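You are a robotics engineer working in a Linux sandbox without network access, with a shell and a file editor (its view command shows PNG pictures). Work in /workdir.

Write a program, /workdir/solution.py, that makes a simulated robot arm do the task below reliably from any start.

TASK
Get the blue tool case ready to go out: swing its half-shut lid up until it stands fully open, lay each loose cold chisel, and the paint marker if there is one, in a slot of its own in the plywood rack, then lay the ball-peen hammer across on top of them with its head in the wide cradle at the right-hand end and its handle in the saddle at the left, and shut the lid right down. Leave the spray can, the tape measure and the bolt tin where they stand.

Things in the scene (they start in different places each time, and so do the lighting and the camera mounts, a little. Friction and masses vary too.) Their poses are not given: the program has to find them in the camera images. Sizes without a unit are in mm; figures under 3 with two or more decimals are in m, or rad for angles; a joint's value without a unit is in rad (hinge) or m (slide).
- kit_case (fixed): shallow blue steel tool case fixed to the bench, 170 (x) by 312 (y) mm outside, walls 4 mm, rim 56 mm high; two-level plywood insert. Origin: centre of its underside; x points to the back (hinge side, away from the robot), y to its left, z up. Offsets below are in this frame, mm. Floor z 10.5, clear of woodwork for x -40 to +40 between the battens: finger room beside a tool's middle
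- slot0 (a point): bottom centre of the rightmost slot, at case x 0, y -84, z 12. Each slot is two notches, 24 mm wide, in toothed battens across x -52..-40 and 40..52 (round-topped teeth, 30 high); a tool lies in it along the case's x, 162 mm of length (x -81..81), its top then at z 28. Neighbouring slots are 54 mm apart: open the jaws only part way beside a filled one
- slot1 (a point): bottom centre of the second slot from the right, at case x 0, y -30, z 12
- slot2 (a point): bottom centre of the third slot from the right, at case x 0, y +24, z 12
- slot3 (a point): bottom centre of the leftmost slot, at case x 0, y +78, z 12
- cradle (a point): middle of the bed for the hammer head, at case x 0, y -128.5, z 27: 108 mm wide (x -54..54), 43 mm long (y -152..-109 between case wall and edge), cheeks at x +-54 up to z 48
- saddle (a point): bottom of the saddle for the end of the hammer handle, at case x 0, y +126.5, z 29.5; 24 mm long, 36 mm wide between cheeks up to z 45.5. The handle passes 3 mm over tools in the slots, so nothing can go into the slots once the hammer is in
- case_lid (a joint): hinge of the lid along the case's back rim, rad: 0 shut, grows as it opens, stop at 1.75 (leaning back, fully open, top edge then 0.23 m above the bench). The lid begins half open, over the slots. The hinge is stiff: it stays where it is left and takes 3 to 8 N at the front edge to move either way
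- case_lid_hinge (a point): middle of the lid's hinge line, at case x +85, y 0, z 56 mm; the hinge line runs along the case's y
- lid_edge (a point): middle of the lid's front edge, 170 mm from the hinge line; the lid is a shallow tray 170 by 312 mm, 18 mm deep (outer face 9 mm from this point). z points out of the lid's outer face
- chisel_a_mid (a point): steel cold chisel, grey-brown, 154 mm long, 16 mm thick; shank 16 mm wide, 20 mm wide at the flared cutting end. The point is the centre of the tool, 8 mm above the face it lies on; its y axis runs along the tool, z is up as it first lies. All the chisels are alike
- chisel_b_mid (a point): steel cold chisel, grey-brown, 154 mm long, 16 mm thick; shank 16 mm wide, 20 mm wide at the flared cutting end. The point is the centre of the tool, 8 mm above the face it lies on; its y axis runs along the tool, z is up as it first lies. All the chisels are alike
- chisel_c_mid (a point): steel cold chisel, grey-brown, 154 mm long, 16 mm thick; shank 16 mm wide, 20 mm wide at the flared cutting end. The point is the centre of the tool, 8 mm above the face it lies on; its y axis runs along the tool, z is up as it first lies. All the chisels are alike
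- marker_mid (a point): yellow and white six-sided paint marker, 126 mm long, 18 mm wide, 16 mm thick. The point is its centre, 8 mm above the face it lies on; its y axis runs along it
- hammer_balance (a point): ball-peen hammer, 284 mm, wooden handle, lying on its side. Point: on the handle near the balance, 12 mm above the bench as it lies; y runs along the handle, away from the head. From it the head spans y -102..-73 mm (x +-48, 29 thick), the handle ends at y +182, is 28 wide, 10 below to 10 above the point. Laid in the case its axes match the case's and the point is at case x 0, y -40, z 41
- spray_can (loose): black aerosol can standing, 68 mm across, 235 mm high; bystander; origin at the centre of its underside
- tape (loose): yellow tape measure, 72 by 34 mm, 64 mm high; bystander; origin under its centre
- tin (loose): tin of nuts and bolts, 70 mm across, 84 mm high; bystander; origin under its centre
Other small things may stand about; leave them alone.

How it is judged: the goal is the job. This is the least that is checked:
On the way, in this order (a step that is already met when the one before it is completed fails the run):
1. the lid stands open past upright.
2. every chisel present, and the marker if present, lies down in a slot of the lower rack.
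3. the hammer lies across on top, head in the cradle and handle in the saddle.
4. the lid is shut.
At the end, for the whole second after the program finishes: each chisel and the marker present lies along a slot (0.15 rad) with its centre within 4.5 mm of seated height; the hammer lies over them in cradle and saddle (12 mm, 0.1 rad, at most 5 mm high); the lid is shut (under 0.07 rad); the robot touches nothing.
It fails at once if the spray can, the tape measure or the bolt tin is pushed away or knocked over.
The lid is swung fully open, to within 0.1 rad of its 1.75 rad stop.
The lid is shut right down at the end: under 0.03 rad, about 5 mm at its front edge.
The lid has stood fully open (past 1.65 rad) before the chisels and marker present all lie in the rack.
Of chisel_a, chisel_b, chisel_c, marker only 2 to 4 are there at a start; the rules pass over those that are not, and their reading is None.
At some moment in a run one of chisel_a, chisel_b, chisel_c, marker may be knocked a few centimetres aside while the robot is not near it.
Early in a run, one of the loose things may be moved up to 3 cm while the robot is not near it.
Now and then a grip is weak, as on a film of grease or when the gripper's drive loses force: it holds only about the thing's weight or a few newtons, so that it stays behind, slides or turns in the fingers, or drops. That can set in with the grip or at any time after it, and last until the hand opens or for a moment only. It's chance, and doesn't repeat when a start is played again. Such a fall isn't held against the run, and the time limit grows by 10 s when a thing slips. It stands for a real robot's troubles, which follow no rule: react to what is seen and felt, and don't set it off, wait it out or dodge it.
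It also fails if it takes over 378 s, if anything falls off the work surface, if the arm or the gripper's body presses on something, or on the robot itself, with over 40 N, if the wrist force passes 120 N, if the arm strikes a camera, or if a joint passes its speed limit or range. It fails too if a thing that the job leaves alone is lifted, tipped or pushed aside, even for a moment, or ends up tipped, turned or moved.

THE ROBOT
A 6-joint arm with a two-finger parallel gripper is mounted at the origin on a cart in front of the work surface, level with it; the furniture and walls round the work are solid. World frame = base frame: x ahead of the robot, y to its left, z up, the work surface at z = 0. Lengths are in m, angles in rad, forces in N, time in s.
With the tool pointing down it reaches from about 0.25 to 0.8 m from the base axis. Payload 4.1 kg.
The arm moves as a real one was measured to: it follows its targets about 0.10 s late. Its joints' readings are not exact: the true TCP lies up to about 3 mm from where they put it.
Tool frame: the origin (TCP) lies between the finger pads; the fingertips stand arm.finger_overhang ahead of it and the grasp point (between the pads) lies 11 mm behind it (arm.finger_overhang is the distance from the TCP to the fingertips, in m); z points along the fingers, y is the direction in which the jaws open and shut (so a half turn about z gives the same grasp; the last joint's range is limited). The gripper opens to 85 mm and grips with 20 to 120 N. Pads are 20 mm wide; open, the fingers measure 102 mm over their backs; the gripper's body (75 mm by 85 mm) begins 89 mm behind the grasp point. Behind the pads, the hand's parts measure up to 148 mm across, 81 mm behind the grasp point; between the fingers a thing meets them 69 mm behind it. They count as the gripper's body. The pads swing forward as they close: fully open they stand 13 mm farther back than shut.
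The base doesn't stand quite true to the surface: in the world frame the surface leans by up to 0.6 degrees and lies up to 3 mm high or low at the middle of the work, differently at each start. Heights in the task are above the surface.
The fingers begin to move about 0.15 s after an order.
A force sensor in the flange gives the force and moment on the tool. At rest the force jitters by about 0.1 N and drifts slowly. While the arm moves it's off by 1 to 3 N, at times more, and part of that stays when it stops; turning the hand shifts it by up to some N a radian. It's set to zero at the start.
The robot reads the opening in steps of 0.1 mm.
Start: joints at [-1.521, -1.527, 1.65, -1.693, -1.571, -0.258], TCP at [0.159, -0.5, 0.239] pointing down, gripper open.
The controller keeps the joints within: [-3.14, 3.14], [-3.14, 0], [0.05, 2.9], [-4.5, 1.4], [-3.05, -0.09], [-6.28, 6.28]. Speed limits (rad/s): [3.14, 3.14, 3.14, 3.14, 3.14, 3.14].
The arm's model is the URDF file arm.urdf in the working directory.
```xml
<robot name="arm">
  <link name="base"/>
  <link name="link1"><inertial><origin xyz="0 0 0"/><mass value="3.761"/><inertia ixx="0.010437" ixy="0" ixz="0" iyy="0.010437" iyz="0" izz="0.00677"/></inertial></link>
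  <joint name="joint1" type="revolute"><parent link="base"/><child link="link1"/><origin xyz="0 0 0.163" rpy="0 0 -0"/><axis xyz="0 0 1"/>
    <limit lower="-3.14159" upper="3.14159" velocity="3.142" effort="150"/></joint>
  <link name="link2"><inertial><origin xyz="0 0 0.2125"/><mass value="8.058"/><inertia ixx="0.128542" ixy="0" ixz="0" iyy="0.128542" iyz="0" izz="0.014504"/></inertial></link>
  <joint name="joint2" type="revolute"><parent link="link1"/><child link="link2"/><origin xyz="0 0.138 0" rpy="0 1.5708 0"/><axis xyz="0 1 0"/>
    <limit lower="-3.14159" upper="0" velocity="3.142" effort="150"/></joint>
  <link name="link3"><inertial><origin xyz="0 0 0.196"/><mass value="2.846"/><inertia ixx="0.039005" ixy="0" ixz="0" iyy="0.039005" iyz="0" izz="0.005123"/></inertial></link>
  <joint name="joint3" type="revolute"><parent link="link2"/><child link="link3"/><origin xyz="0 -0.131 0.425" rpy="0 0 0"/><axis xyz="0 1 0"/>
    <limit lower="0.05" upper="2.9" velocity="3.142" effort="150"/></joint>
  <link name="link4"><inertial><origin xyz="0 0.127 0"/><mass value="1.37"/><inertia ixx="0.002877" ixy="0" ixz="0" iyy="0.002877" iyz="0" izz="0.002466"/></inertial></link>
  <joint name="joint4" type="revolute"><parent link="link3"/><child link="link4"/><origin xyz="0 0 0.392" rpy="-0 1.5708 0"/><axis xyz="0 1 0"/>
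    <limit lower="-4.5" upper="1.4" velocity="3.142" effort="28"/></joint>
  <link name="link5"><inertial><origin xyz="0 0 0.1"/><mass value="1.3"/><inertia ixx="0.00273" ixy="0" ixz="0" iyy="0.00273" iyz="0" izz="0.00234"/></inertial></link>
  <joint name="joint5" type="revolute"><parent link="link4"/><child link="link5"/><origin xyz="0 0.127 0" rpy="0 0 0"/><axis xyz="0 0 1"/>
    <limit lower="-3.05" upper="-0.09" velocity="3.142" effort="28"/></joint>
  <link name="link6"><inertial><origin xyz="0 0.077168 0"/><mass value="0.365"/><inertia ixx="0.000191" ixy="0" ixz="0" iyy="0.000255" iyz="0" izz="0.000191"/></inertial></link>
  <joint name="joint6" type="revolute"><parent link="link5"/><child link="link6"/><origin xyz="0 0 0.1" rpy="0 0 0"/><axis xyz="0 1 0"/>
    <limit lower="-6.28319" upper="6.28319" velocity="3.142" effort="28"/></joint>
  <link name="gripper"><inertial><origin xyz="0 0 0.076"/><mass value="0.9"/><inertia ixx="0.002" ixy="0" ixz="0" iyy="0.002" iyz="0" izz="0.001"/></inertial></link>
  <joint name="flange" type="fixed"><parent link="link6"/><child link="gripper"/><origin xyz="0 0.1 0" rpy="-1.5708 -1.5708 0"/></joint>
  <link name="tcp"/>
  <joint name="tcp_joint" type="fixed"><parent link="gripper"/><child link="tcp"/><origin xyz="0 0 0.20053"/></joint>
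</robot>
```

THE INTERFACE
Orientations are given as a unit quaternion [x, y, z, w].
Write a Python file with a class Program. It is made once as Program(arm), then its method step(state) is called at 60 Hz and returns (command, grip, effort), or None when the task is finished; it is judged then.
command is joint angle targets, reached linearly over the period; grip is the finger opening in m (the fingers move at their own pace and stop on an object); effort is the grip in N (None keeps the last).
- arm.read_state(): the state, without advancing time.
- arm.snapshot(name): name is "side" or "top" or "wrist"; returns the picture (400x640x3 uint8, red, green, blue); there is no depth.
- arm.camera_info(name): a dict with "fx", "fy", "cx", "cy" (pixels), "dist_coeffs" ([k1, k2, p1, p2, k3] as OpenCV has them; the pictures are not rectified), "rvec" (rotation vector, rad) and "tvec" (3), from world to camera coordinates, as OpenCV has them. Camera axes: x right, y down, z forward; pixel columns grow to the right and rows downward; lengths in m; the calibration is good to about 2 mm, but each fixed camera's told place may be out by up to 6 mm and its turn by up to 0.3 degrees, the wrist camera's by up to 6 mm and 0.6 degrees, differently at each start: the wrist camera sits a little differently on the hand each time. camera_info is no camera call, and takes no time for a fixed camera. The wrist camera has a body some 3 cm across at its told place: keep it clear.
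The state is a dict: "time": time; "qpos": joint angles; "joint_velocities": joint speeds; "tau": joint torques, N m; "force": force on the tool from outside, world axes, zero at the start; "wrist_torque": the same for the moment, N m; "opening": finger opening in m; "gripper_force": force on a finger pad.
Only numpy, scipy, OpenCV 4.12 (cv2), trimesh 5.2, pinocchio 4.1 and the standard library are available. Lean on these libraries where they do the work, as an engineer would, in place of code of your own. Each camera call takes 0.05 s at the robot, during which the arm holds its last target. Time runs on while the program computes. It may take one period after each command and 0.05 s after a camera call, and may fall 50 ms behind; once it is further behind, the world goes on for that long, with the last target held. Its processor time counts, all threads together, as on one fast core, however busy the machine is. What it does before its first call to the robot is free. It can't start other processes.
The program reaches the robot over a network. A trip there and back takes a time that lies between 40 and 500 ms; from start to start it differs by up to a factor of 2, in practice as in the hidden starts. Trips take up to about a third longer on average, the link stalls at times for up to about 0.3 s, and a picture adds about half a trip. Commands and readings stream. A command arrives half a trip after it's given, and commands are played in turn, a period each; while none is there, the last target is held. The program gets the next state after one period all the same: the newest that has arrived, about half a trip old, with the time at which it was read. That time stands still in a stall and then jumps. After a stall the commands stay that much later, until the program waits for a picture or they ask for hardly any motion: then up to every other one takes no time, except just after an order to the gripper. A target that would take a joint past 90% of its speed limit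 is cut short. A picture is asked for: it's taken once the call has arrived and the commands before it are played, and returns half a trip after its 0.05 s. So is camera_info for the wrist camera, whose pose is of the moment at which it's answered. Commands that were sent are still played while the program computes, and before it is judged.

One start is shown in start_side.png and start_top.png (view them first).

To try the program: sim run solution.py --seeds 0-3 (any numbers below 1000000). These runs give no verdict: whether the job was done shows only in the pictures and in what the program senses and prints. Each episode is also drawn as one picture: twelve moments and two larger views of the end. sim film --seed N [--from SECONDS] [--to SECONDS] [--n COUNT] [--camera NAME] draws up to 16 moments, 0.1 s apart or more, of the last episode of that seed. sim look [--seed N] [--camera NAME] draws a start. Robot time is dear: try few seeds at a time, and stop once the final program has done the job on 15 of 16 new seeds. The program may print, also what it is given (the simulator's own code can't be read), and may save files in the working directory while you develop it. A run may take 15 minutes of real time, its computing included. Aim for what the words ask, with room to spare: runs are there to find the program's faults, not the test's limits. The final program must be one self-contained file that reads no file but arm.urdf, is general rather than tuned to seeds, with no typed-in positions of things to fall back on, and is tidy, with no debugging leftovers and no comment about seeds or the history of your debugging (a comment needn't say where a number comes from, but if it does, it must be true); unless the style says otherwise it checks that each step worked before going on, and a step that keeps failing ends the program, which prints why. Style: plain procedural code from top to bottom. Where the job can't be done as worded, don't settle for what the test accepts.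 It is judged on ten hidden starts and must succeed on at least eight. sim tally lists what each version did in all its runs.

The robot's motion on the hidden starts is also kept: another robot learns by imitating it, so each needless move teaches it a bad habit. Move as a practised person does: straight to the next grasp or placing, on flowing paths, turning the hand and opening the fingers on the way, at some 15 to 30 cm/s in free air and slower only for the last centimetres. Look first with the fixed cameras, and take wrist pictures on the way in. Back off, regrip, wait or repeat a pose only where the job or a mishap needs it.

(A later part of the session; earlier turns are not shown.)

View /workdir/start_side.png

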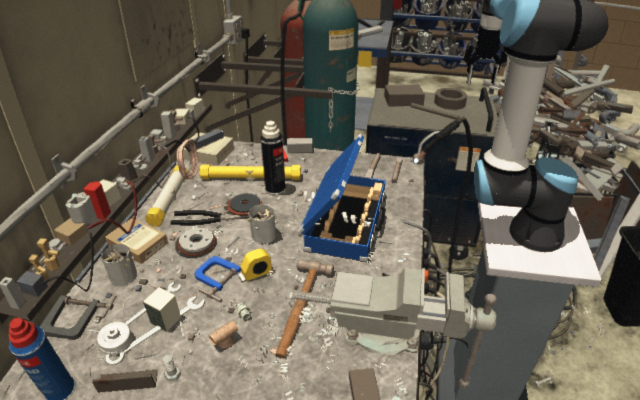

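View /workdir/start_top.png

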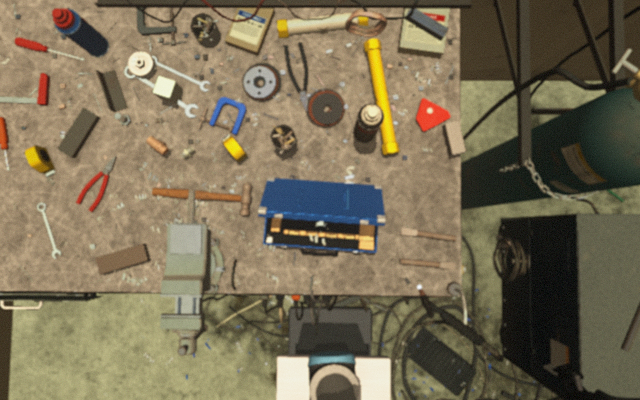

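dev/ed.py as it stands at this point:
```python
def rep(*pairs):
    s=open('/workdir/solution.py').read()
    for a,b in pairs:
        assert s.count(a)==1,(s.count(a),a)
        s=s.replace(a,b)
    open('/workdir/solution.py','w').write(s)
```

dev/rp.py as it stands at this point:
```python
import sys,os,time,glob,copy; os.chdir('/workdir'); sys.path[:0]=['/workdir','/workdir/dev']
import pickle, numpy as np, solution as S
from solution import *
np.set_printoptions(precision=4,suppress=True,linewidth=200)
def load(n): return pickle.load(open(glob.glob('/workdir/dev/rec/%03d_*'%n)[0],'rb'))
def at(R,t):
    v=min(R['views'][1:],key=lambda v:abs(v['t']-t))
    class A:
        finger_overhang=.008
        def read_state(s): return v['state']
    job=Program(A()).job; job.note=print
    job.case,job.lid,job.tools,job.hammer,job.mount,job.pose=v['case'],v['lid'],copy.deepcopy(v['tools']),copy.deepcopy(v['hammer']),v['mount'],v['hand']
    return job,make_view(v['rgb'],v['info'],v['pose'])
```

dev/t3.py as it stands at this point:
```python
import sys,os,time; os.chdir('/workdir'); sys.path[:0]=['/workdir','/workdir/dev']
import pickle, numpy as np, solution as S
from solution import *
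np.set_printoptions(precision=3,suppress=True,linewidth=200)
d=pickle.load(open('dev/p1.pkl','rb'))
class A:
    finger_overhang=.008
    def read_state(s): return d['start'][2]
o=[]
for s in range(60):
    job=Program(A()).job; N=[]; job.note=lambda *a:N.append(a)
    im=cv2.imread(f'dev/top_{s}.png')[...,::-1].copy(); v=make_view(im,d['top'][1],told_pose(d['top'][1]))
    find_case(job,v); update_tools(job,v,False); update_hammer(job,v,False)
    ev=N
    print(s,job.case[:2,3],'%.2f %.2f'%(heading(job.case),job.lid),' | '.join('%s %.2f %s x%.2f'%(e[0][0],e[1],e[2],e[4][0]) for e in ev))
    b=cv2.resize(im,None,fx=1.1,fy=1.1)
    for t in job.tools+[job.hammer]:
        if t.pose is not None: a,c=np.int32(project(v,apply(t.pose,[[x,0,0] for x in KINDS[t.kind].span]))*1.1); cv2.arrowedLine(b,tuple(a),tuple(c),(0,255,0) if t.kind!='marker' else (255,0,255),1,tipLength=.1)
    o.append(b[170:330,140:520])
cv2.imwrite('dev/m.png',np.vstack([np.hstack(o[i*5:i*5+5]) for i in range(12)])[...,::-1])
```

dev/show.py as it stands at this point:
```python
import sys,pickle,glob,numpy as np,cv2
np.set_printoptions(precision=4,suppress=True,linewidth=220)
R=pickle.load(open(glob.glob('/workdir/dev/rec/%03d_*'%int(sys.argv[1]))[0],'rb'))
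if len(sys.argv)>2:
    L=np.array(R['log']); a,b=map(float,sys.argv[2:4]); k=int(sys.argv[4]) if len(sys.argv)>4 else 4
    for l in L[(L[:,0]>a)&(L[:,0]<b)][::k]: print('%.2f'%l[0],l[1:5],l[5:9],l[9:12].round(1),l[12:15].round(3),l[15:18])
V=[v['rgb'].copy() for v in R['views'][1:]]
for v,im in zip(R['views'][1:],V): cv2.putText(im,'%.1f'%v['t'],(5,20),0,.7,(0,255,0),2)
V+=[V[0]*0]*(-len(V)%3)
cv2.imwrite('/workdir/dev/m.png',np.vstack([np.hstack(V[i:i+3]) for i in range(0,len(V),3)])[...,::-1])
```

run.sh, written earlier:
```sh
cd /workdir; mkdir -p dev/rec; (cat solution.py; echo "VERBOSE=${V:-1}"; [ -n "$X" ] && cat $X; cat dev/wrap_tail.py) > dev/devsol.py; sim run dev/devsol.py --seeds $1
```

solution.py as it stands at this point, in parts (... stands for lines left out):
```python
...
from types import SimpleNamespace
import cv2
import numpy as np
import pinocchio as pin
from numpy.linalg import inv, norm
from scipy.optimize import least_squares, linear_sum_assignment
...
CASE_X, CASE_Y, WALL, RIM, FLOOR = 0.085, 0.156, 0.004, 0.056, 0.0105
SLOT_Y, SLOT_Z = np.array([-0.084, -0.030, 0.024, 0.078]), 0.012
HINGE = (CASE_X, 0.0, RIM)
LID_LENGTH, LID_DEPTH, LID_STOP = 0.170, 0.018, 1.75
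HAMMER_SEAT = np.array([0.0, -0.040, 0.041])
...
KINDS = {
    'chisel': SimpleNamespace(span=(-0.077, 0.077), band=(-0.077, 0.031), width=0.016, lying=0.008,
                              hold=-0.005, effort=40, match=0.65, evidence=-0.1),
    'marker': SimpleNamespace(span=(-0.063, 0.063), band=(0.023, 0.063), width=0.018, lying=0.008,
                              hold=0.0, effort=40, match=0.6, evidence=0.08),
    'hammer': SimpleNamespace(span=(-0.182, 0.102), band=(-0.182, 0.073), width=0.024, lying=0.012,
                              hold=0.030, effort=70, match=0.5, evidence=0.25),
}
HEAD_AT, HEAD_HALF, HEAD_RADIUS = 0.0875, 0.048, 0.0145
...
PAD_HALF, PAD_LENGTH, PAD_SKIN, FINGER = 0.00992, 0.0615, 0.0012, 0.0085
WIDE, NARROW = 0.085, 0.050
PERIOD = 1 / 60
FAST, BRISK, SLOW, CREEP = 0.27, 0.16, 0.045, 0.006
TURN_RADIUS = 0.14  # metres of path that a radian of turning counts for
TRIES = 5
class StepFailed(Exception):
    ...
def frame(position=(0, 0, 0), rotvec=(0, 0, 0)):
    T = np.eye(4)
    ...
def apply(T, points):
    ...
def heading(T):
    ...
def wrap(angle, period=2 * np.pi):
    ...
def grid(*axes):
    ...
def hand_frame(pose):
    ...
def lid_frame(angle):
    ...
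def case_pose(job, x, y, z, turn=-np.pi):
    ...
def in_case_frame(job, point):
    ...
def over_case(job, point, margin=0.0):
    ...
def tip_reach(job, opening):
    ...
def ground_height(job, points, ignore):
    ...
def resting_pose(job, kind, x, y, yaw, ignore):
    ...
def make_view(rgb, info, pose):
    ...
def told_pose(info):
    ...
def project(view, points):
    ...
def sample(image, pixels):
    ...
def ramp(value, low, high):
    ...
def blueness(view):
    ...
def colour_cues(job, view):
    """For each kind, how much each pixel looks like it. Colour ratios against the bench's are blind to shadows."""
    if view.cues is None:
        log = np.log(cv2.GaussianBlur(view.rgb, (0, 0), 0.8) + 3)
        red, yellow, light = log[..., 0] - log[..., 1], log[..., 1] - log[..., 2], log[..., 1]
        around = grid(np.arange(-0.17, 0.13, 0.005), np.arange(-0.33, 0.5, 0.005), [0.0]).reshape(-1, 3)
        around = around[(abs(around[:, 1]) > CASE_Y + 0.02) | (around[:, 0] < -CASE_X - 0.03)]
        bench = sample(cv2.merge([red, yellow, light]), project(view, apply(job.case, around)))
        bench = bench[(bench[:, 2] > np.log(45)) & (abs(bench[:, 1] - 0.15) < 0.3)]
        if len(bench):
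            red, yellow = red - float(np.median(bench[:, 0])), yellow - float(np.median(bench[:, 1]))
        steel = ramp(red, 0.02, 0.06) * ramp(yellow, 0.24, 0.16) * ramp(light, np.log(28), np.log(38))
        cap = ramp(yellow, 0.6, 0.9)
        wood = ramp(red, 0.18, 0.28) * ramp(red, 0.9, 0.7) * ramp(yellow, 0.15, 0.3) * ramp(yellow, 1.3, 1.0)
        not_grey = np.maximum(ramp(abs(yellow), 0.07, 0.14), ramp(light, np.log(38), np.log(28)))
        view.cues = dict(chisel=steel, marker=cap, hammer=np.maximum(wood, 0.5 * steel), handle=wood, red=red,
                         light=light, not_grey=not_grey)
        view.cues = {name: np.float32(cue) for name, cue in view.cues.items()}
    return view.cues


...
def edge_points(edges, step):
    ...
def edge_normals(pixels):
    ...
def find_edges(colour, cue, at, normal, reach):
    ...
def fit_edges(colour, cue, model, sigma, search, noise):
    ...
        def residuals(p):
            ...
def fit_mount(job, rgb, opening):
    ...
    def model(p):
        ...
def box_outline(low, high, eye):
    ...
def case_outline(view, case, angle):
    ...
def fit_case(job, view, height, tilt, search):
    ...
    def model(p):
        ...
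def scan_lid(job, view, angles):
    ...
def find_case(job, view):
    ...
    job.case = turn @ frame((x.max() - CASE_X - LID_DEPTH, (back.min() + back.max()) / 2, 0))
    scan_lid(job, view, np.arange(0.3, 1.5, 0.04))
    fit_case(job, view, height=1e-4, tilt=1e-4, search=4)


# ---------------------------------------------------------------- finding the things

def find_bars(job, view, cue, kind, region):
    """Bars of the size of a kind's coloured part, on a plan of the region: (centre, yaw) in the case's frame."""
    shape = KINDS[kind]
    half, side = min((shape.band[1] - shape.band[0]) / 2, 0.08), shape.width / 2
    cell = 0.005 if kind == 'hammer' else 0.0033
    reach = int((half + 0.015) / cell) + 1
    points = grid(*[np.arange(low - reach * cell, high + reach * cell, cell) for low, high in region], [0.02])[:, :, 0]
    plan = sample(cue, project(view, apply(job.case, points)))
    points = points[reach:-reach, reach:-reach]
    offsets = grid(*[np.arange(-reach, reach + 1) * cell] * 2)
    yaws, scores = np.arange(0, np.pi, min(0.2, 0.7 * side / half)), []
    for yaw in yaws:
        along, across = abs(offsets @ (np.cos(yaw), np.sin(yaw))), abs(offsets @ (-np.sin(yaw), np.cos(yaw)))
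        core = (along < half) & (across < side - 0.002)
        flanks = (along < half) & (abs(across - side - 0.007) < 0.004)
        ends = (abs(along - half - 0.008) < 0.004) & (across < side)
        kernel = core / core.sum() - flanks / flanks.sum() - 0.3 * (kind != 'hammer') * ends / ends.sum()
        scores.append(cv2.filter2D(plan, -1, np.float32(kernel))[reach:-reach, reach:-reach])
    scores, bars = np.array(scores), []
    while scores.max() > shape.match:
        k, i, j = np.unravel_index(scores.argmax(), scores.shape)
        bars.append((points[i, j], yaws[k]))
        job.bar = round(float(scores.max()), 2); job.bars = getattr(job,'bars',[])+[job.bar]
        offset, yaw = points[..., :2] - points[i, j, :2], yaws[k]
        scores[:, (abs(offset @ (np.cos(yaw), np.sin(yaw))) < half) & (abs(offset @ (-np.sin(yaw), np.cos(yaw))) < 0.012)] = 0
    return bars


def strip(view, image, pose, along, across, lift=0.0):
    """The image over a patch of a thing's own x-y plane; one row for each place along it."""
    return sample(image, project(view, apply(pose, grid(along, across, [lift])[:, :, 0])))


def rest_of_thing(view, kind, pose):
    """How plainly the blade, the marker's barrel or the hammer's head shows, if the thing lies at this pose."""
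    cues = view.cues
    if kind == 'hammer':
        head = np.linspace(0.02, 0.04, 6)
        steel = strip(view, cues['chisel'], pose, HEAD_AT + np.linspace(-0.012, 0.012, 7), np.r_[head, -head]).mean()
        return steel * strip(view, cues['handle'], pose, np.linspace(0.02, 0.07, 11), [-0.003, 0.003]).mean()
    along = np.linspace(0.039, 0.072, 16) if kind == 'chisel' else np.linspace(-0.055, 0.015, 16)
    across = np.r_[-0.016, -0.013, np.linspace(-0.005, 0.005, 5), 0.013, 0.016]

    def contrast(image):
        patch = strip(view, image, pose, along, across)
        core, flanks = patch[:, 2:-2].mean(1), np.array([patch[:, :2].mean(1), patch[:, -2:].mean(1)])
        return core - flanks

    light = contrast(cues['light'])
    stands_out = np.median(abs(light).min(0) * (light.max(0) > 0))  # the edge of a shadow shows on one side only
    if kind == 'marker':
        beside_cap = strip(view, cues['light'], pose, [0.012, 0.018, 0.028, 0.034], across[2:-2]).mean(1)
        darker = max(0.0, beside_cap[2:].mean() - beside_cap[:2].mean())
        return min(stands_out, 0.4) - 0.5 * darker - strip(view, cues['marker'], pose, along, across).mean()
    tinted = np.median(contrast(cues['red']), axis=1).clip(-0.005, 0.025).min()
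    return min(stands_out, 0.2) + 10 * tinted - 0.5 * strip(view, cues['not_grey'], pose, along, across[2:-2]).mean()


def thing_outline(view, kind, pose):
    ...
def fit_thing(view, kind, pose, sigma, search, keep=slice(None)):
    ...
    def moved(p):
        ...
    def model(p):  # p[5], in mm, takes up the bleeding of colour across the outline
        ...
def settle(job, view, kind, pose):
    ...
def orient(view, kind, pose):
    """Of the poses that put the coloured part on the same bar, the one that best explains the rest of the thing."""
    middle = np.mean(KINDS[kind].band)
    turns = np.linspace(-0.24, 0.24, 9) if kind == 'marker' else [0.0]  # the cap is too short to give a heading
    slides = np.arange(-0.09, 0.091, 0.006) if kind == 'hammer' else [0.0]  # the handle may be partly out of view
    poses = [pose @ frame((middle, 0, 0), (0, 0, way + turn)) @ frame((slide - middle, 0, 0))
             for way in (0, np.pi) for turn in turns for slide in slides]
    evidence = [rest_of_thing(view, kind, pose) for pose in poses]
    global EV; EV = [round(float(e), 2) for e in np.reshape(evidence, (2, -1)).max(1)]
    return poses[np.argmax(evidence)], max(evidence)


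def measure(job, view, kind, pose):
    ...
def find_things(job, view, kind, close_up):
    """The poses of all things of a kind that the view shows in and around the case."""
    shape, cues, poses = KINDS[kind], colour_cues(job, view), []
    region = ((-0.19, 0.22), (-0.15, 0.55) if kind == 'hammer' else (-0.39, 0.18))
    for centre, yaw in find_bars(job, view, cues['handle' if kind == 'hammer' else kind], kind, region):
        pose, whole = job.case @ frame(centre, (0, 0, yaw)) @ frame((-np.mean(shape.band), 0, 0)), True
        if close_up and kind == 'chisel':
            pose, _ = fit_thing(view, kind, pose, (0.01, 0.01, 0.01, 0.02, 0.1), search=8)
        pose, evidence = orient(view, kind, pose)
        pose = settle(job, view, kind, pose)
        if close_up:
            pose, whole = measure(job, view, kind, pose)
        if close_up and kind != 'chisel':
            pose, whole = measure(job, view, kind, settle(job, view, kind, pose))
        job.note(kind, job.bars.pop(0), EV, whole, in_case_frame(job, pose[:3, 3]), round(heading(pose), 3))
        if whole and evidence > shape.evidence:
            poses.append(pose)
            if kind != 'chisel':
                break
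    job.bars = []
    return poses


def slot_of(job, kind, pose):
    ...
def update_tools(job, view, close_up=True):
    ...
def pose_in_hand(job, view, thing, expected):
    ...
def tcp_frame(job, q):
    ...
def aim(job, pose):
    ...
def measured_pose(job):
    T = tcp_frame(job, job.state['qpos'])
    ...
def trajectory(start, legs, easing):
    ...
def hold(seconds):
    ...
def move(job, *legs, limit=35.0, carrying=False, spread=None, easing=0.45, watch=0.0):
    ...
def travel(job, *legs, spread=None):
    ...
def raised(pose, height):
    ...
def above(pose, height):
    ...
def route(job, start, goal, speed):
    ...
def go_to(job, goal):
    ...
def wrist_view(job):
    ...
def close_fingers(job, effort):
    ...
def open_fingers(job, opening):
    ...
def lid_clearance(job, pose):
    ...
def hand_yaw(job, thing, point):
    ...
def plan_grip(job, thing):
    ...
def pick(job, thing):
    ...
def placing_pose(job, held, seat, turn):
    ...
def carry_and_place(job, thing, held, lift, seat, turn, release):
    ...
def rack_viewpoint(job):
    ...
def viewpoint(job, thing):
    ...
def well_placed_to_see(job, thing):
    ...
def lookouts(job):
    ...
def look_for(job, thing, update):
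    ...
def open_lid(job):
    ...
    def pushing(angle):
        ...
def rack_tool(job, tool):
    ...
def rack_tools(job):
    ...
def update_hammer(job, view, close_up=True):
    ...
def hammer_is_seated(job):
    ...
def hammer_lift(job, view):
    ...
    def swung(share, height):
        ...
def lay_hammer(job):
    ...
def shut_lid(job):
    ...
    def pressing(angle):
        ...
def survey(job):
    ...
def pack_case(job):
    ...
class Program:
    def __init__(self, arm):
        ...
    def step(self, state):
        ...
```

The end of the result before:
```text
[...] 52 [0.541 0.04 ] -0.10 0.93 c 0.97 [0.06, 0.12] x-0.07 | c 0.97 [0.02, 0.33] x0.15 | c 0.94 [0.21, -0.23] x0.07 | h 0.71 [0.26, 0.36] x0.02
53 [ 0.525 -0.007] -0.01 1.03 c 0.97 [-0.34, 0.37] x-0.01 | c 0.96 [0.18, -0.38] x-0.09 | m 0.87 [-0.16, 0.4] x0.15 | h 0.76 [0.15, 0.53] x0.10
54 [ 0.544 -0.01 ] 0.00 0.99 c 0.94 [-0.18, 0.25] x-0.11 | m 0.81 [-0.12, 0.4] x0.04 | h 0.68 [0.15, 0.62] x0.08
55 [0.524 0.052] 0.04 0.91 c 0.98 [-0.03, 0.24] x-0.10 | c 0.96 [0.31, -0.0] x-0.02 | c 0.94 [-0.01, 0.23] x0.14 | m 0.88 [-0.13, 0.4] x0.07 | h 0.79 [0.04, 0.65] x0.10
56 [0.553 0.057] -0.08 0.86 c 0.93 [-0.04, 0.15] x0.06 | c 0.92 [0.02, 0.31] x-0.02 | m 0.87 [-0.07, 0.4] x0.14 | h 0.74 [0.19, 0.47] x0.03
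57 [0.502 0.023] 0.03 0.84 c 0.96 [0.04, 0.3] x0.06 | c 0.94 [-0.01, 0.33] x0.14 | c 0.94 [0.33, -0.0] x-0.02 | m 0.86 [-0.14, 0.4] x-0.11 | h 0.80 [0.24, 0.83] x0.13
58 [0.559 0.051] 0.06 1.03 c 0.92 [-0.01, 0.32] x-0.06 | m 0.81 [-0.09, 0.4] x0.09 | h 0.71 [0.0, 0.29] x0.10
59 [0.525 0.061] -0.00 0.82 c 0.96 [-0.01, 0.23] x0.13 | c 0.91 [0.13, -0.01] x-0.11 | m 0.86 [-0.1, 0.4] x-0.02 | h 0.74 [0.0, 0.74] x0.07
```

```bash
cd /workdir/dev; python3 - <<'E'
from ed import rep
s=open('../solution.py').read()
a=s.index("def find_bars("); b=s.index("def strip(")
rep((s[a:b],'''def along_across(offsets, yaw):
    return abs(offsets @ (np.cos(yaw), np.sin(yaw))), abs(offsets @ (-np.sin(yaw), np.cos(yaw)))


def find_bars(job, view, cue, kind, region):
    """Bars of the size of a kind's coloured part, best first, on a plan of a region given in the case's frame.

    Each is a pose in that frame, at the bar's middle and with its x axis along it."""
    shape = KINDS[kind]
    length, side = shape.band[1] - shape.band[0], shape.width / 2
    half, cell = min(length / 2, 0.08), 0.005 if kind == 'hammer' else 0.0033
    reach = int((half + 0.015) / cell) + 1
    axes = [np.arange(low - reach * cell, high + reach * cell, cell) for low, high in region]
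    points, inner = grid(*axes, [0.02])[:, :, 0], np.s_[reach:-reach, reach:-reach]
    plan = sample(cue, project(view, apply(job.case, points)))
    offsets = grid(*[np.arange(-reach, reach + 1) * cell] * 2)
    yaws, scores = np.arange(0, np.pi, min(0.2, 0.9 * side / half)), []
    for yaw in yaws:
        along, across = along_across(offsets, yaw)
        core = (along < half) & (across < side - 0.002)
        flanks = (along < half) & (abs(across - side - 0.007) < 0.004)
        ends = (abs(along - half - 0.008) < 0.004) & (across < side) & (kind != 'hammer')
        kernel = core / core.sum() - flanks / flanks.sum() - 0.3 * ends / max(ends.sum(), 1)
        scores.append(cv2.filter2D(plan, -1, np.float32(kernel))[inner])
    scores, bars, flat = np.array(scores), [], points[..., :2]
    while scores.max() > shape.match:
        k, i, j = np.unravel_index(scores.argmax(), scores.shape)
        job.bars = getattr(job, 'bars', []) + [round(float(scores.max()), 2)]
        centre, yaw = flat[inner][i, j], yaws[k]
        along, across = along_across(flat[inner] - centre, yaw)
        scores[:, (along < 0.7 * length) & (across < side + 0.004)] = 0
        for _ in range(2):
            along, across = along_across(flat - centre, yaw)
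            near = (along < 0.55 * length) & (across < side + 0.005)
            weight = plan[near] ** 2 + 1e-9
            centre = np.average(flat[near], axis=0, weights=weight)
            axis = np.linalg.eigh(np.cov(flat[near].T, aweights=weight))[1][:, 1]
            yaw = np.arctan2(axis[1], axis[0])
        bars.append(frame((*centre, points[0, 0, 2]), (0, 0, yaw)))
    return bars


'''),
("""    for centre, yaw in find_bars(""","""    for bar in find_bars("""),
("job.case @ frame(centre, (0, 0, yaw)) @ frame(","job.case @ bar @ frame("),
("ramp(light, np.log(28), np.log(38))\n","ramp(light, np.log(24), np.log(32))\n"),
("np.arange(-0.09, 0.091, 0.006)","np.arange(-0.08, 0.081, 0.005)"))
E
cat > t4.py <<'E'
from rp import *
R=load(2)
for t in (9.3,18,27.9,45.4,53.9,56):
    job,v=at(R,t); t0=time.time(); update_tools(job,v); print(time.time()-t0)
for t in (48,49.6,51.3,53.9):
    job,v=at(R,t); t0=time.time(); update_hammer(job,v); print(time.time()-t0)
job,v=at(R,48); c=colour_cues(job,v); cv2.imwrite('dev/m2.png',np.hstack([c['hammer']*255,c['red']*900+60]))
E
python3 t4.py; python3 t3.py > t3.txt; grep -o 'h 0.*' t3.txt | sort -t, -k2 | awk '{a=$3;b=$4;gsub(/[][,]/,"",a);gsub(/[][,]/,"",b); printf "%s:%s ", $2,(a>b?a:b)}'; echo; grep -o 'c 0[.0-9]*' t3.txt | sort | head -5;  grep -o 'c 0[.0-9]*' t3.txt | wc -l; grep -o 'm 0[.0-9]* [^]]*' t3.txt | sort | head -5
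```

View /workdir/dev/m2.png

```text
chisel 0.96 [0.11, 0.3] True [ 0.1557 -0.2628  0.0082] -1.376
chisel 0.76 [0.07, 0.25] False [ 0.0027 -0.2827  0.008 ] -1.545
marker 0.96 [-0.13, 0.4] True [-0.079  -0.2833  0.008 ] -1.8
0.17496848106384277
chisel 0.96 [0.05, 0.39] True [ 0.1558 -0.2631  0.0081] -1.379
chisel 0.94 [-0.08, 0.37] True [ 0.0011 -0.2722  0.0081] -1.539
0.14771676063537598
chisel 0.93 [-0.05, 0.37] True [ 0.1563 -0.2642  0.0082] -1.379
0.1213216781616211
chisel 0.93 [0.45, -0.45] True [0.001  0.0231 0.0213] 3.039
chisel 0.91 [0.45, 0.15] True [0.0012 0.0767 0.0214] 3.037
marker 0.99 [0.4, -0.59] True [ 0.0006 -0.0312  0.0203] 3.025
0.16937613487243652
chisel 0.92 [0.45, -0.53] True [-0.0046  0.0236  0.022 ] 3.037
chisel 0.91 [0.16, -0.36] True [0.0019 0.077  0.0211] 3.035
marker 0.99 [0.4, -0.53] True [ 0.001  -0.031   0.0201] 3.027
0.1659989356994629
marker 0.93 [0.4, -0.51] True [-0.0022 -0.0324  0.0222] 3.043
0.12130856513977051
hammer 0.6 [0.0, 0.45] True [0.0366 0.3657 0.012 ] -1.483
0.08588147163391113
0.03955554962158203
hammer 0.59 [0.0, 0.4] True [0.0368 0.3659 0.012 ] -1.481
0.09067273139953613
0.04334592819213867
0.74:0.74 0.63:0.74 0.67:0.74 0.66:0.75 0.66:0.75 0.65:0.76 0.62:0.76 0.70:0.77 0.70:0.77 0.73:0.78 0.69:0.79 0.71:0.79 0.70:0.81 0.70:0.81 0.71:0.81 0.85:0.81 0.74:0.81 0.75:0.81 0.77:0.82 0.80:0.82 0.69:0.82 0.75:0.82 0.75:0.82 0.76:0.82 0.69:0.83 0.76:0.83 0.78:0.83 0.74:0.84 0.78:0.84 0.70:0.84 0.74:0.84 0.74:0.84 0.74:0.84 0.74:0.84 0.75:0.85 0.78:0.85 0.77:0.85 0.77:0.85 0.89:0.85 0.75:0.85 0.78:0.85 0.77:0.85 0.76:0.86 0.73:0.86 0.74:0.86 0.78:0.86 0.75:0.86 0.78:0.86 0.70:0.87 0.78:0.87 0.68:0.87 0.77:0.88 0.79:0.88 0.74:0.88 0.77:0.89 0.84:0.8 0.72:0.8 0.73:0.8 0.74:0.8 0.74:0.8 
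c 0.84
c 0.87
c 0.87
c 0.87
c 0.87
125
m 0.69 [-0.05, 0.31
m 0.72 [-0.12, 0.4
m 0.77 [-0.15, 0.36
m 0.78 [-0.12, 0.28
m 0.79 [0.18, 0.4
[ WARN:0@1.481] global loadsave.cpp:1063 imwrite_ Unsupported depth image for selected encoder is fallbacked to CV_8U.
```

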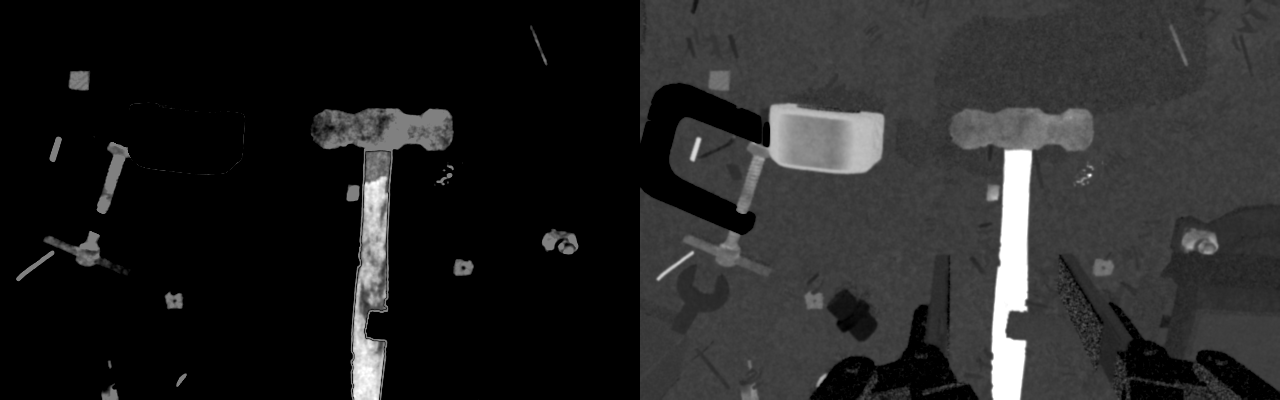

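```bash
cd /workdir/dev; cat > t5.py <<'E'
from rp import *
R=load(2)
def st(v,box,name):
    x0,y0,x1,y1=box; f=np.log(cv2.GaussianBlur(v.rgb,(0,0),.8)+3); r=f[...,0]-f[...,1]; y=f[...,1]-f[...,2]
    print(name,v.rgb[y0:y1,x0:x1].mean((0,1)).round(),np.percentile(r[y0:y1,x0:x1],[5,50,95]),np.percentile(y[y0:y1,x0:x1],[5,50,95]))
job,v=at(R,48)
for n,b in dict(bench=(150,200,200,230),shadow=(400,40,500,80),handle=(368,190,385,300),hsh=(368,155,385,172),head=(320,122,440,140)).items(): st(v,b,n)
job,v=at(R,45.4); cv2.imwrite('dev/m2.png',np.uint8(v.rgb[...,::-1]))
for n,b in dict(bench=(20,200,80,260),plysh=(165,60,205,100),plylit=(160,150,180,200),floor=(225,110,280,180),shank=(370,125,383,240)).items(): st(v,b,n)
job,v=at(R,0)
v=make_view(R['views'][1]['rgb'],R['views'][1]['info'],R['views'][1]['pose'])
for n,b in dict(bench=(100,220,150,250),handle=(200,200,230,204),ply=(372,240,382,255),head=(238,188,242,210)).items(): st(v,b,n)
E
python3 t5.py
```

```text
bench [145. 138. 126.] [0.045  0.049  0.0535] [0.0846 0.0898 0.0944]
shadow [68. 65. 60.] [0.0352 0.0413 0.0473] [0.0683 0.0753 0.0824]
handle [148. 110.  73.] [0.2738 0.2969 0.3153] [0.3509 0.3937 0.4394]
hsh [76. 57. 38.] [0.2723 0.278  0.2854] [0.3571 0.3704 0.3866]
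head [76. 69. 61.] [0.082  0.0999 0.1178] [0.1031 0.1191 0.1324]
bench [169. 161. 147.] [0.045  0.0498 0.0547] [0.0839 0.089  0.0944]
plysh [144. 121.  83.] [0.1661 0.175  0.181 ] [0.3446 0.3626 0.3709]
plylit [246. 233. 164.] [0.0377 0.0536 0.0622] [0.3266 0.3473 0.3616]
floor [39. 39. 38.] [-0.0159 -0.0028  0.0103] [0.0312 0.0439 0.0546]
shank [185. 164. 142.] [0.0957 0.1206 0.1332] [0.1204 0.1433 0.1576]
bench [140. 128. 110.] [0.0788 0.0875 0.0978] [0.1432 0.1541 0.1664]
handle [137.  96.  59.] [0.1608 0.3751 0.4148] [0.2139 0.5141 0.5945]
ply [232. 192. 115.] [0.161  0.186  0.2213] [0.4938 0.5053 0.525 ]
head [136. 114.  91.] [0.152  0.1683 0.1941] [0.1975 0.218  0.2416]
```

```bash
cd /workdir/dev; python3 - <<'E'
from ed import rep
s=open('../solution.py').read()
a=s.index("        steel = ramp(red, 0.02"); b=s.index("        view.cues = {name")
rep((s[a:b],'''        lit = ramp(light, np.log(24), np.log(32))
        rust = red - 0.45 * yellow  # above zero on steel and the handle, but not on plywood
        handle = ramp(red, 0.10, 0.17) * ramp(red, 0.8, 0.6) * ramp(rust, 0.03, 0.07)
        brown = ramp(rust, 0.005, 0.03) * lit
        view.cues = dict(chisel=ramp(red, 0.018, 0.055) * ramp(yellow, 0.22, 0.15) * lit,
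                         marker=ramp(yellow, 0.6, 0.9), hammer=0.5 * (brown + handle), handle=handle,
                         head=brown * (1 - handle), red=red, light=light,
                         not_grey=np.maximum(ramp(abs(yellow), 0.07, 0.14), 1 - lit))
'''),
("steel = strip(view, cues['chisel'], pose, HEAD_AT","steel = strip(view, cues['head'], pose, HEAD_AT"))
E
python3 t4.py | tail -7; python3 t3.py > t3.txt; grep -o 'h 0.*' t3.txt | awk '{a=$3;b=$4;gsub(/[][,]/,"",a);gsub(/[][,]/,"",b); printf "%s:%s ", $2,(a>b?a:b)}'; echo; grep -o 'c 0[.0-9]*' t3.txt | sort | head -5;  grep -o 'c 0[.0-9]*' t3.txt | wc -l; bash run.sh 1; python3 show.py 3
```

View /workdir/dev/m.png

```text
hammer 0.9 [0.02, 0.86] False [0.037  0.3649 0.0119] -1.49
0.09500408172607422
hammer 0.64 [0.01, 0.9] False [0.0372 0.3655 0.012 ] -1.486
0.09359121322631836
hammer 0.88 [0.02, 0.87] True [0.0374 0.3639 0.0119] -1.49
0.09290432929992676
0.04182696342468262
0.87:0.9 0.86:0.93 0.78:0.89 0.86:0.92 0.79:0.92 0.81:0.88 0.84:0.9 0.98:0.91 0.86:0.87 0.88:0.88 0.87:0.93 0.87:0.88 0.97:0.91 0.91:0.9 0.87:0.92 0.90:0.9 0.91:0.86 0.85:0.9 0.88:0.88 0.87:0.87 0.86:0.92 0.90:0.89 0.84:0.91 0.82:0.94 0.84:0.9 0.91:0.92 0.86:0.9 0.90:0.9 0.88:0.9 0.78:0.9 0.77:0.97 0.92:0.9 0.85:0.9 0.84:0.93 0.81:0.86 0.85:0.89 0.84:0.9 0.88:0.92 0.89:0.89 0.87:0.92 0.82:0.94 0.86:0.93 0.85:0.93 0.81:0.89 0.85:0.96 0.89:0.95 0.89:0.92 0.79:0.94 0.87:0.87 0.83:0.89 0.88:0.95 0.91:0.9 0.86:0.94 0.83:0.86 0.79:0.87 0.84:0.88 0.87:0.9 0.84:0.88 0.91:0.88 0.85:0.91 
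c 0.86
c 0.87
c 0.87
c 0.87
c 0.88
125
seed 1: ran (41.85 s, 1.56 s of it while the program computed)
  peaks (forces smoothed over 0.04 s; joint_speed as a share of its limit): {'wrist_N': 19.3, 'joint_speed': 0.52}
  printed:
    0.0 chisel 0.91 [-0.01, 0.26] True [ 0.1387 -0.3163  0.008 ] -1.578
    0.0 marker 0.86 [-0.12, 0.4] True [-0.107 -0.299  0.008] -1.462
    0.0 hammer 0.87 [0.04, 0.93] True [0.0922 0.3238 0.012 ] -1.713
    6.5 lid 1.360382491746391 [ 0.5196  0.0308 -0.0018] [-0.0031  0.0014  0.0171]
    9.3 lid 1.7587856605872272 [ 0.5193  0.0309 -0.002 ] [-0.0031  0.0021  0.0166]
    11.7 chisel 0.92 [-0.0, 0.43] True [ 0.1324 -0.3129  0.0081] -1.569
    11.7 marker 0.94 [-0.11, 0.33] True [-0.1145 -0.2956  0.008 ] -1.445
    13.0 pick marker [ 0.4098 -0.2666  0.0105 -1.4447] 0.05 None
    16.2 in hand marker [ 0. -0.] 0.9999999999999999 1.0 [-0.0006  0.0001 -0.0002] [ 0.      0.0177 -0.0062]
    17.6 place marker [ 0.5193  0.0011  0.0221 -3.1188] None
    20.9 chisel 0.86 [0.03, 0.31] True [ 0.1324 -0.3155  0.0082] -1.571
    22.2 pick chisel [ 0.657  -0.2773  0.0102 -1.5714] 0.05 None
    25.8 in hand chisel [-0.002  0.1  ] 0.9447204456329347 1.0 [-0.0016 -0.0006 -0.0003] [-0.0002  0.0992 -0.0036]
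    27.2 place chisel [ 0.5227  0.0544  0.0217 -3.1213] None
    29.2 chisel 0.7 [0.08, -0.47] True [-0.0704 -0.0282  0.0292] 1.567
    29.2 chisel 0.67 [-0.24, 0.04] False [0.0627 0.0475 0.0301] -1.592
    29.2 marker 0.98 [0.4, -0.48] True [ 0.0006 -0.0307  0.0225] -3.123
    30.3 chisel 0.71 [0.03, -0.48] False [-0.0707 -0.0277  0.0198] 1.575
    30.3 chisel 0.65 [-0.23, 0.04] False [0.0627 0.0474 0.0302] -1.591
    30.3 marker 0.99 [0.4, -0.48] True [ 0.0007 -0.031   0.0235] -3.13
    31.7 chisel 0.75 [0.15, -0.5] True [0.0009 0.0232 0.0209] -3.124
    31.7 chisel 0.68 [0.15, -0.33] False [-0.0704 -0.0206  0.0182] 1.581
    31.7 marker 0.99 [0.4, -0.44] True [ 0.0016 -0.0313  0.0195] -3.134
    33.2 chisel 0.7 [0.06, -0.49] False [-0.0701 -0.0282  0.0289] 1.565
    33.2 marker 1.0 [0.4, -0.48] True [ 0.0009 -0.031   0.0233] -3.131
    35.5 chisel 0.76 [-0.24, -0.07] True [0.0111 0.1112 0.0513] 0.08
    37.8 chisel 0.7 [-0.05, -0.43] False [-0.0709 -0.0283  0.0181] 1.576
    37.8 chisel 0.66 [-0.24, 0.01] False [0.0629 0.0474 0.0301] -1.592
    37.8 marker 0.99 [0.4, -0.48] True [ 0.0008 -0.0312  0.0237] -3.133
    40.3 chisel 0.72 [-0.05, -0.28] False [-0.1033 -0.0763  0.05  ] 1.991
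    40.3 marker 0.98 [0.4, -0.58] True [-0.0034 -0.0375  0.0284] 3.09
    Giving up: cannot find the chisel.
    dev/rec/003_2597.pkl
seed 1 drawn, picture: /workdir/pics/film_7_1.png
1 run
[ WARN:0@1.665] global loadsave.cpp:1063 imwrite_ Unsupported depth image for selected encoder is fallbacked to CV_8U.
```

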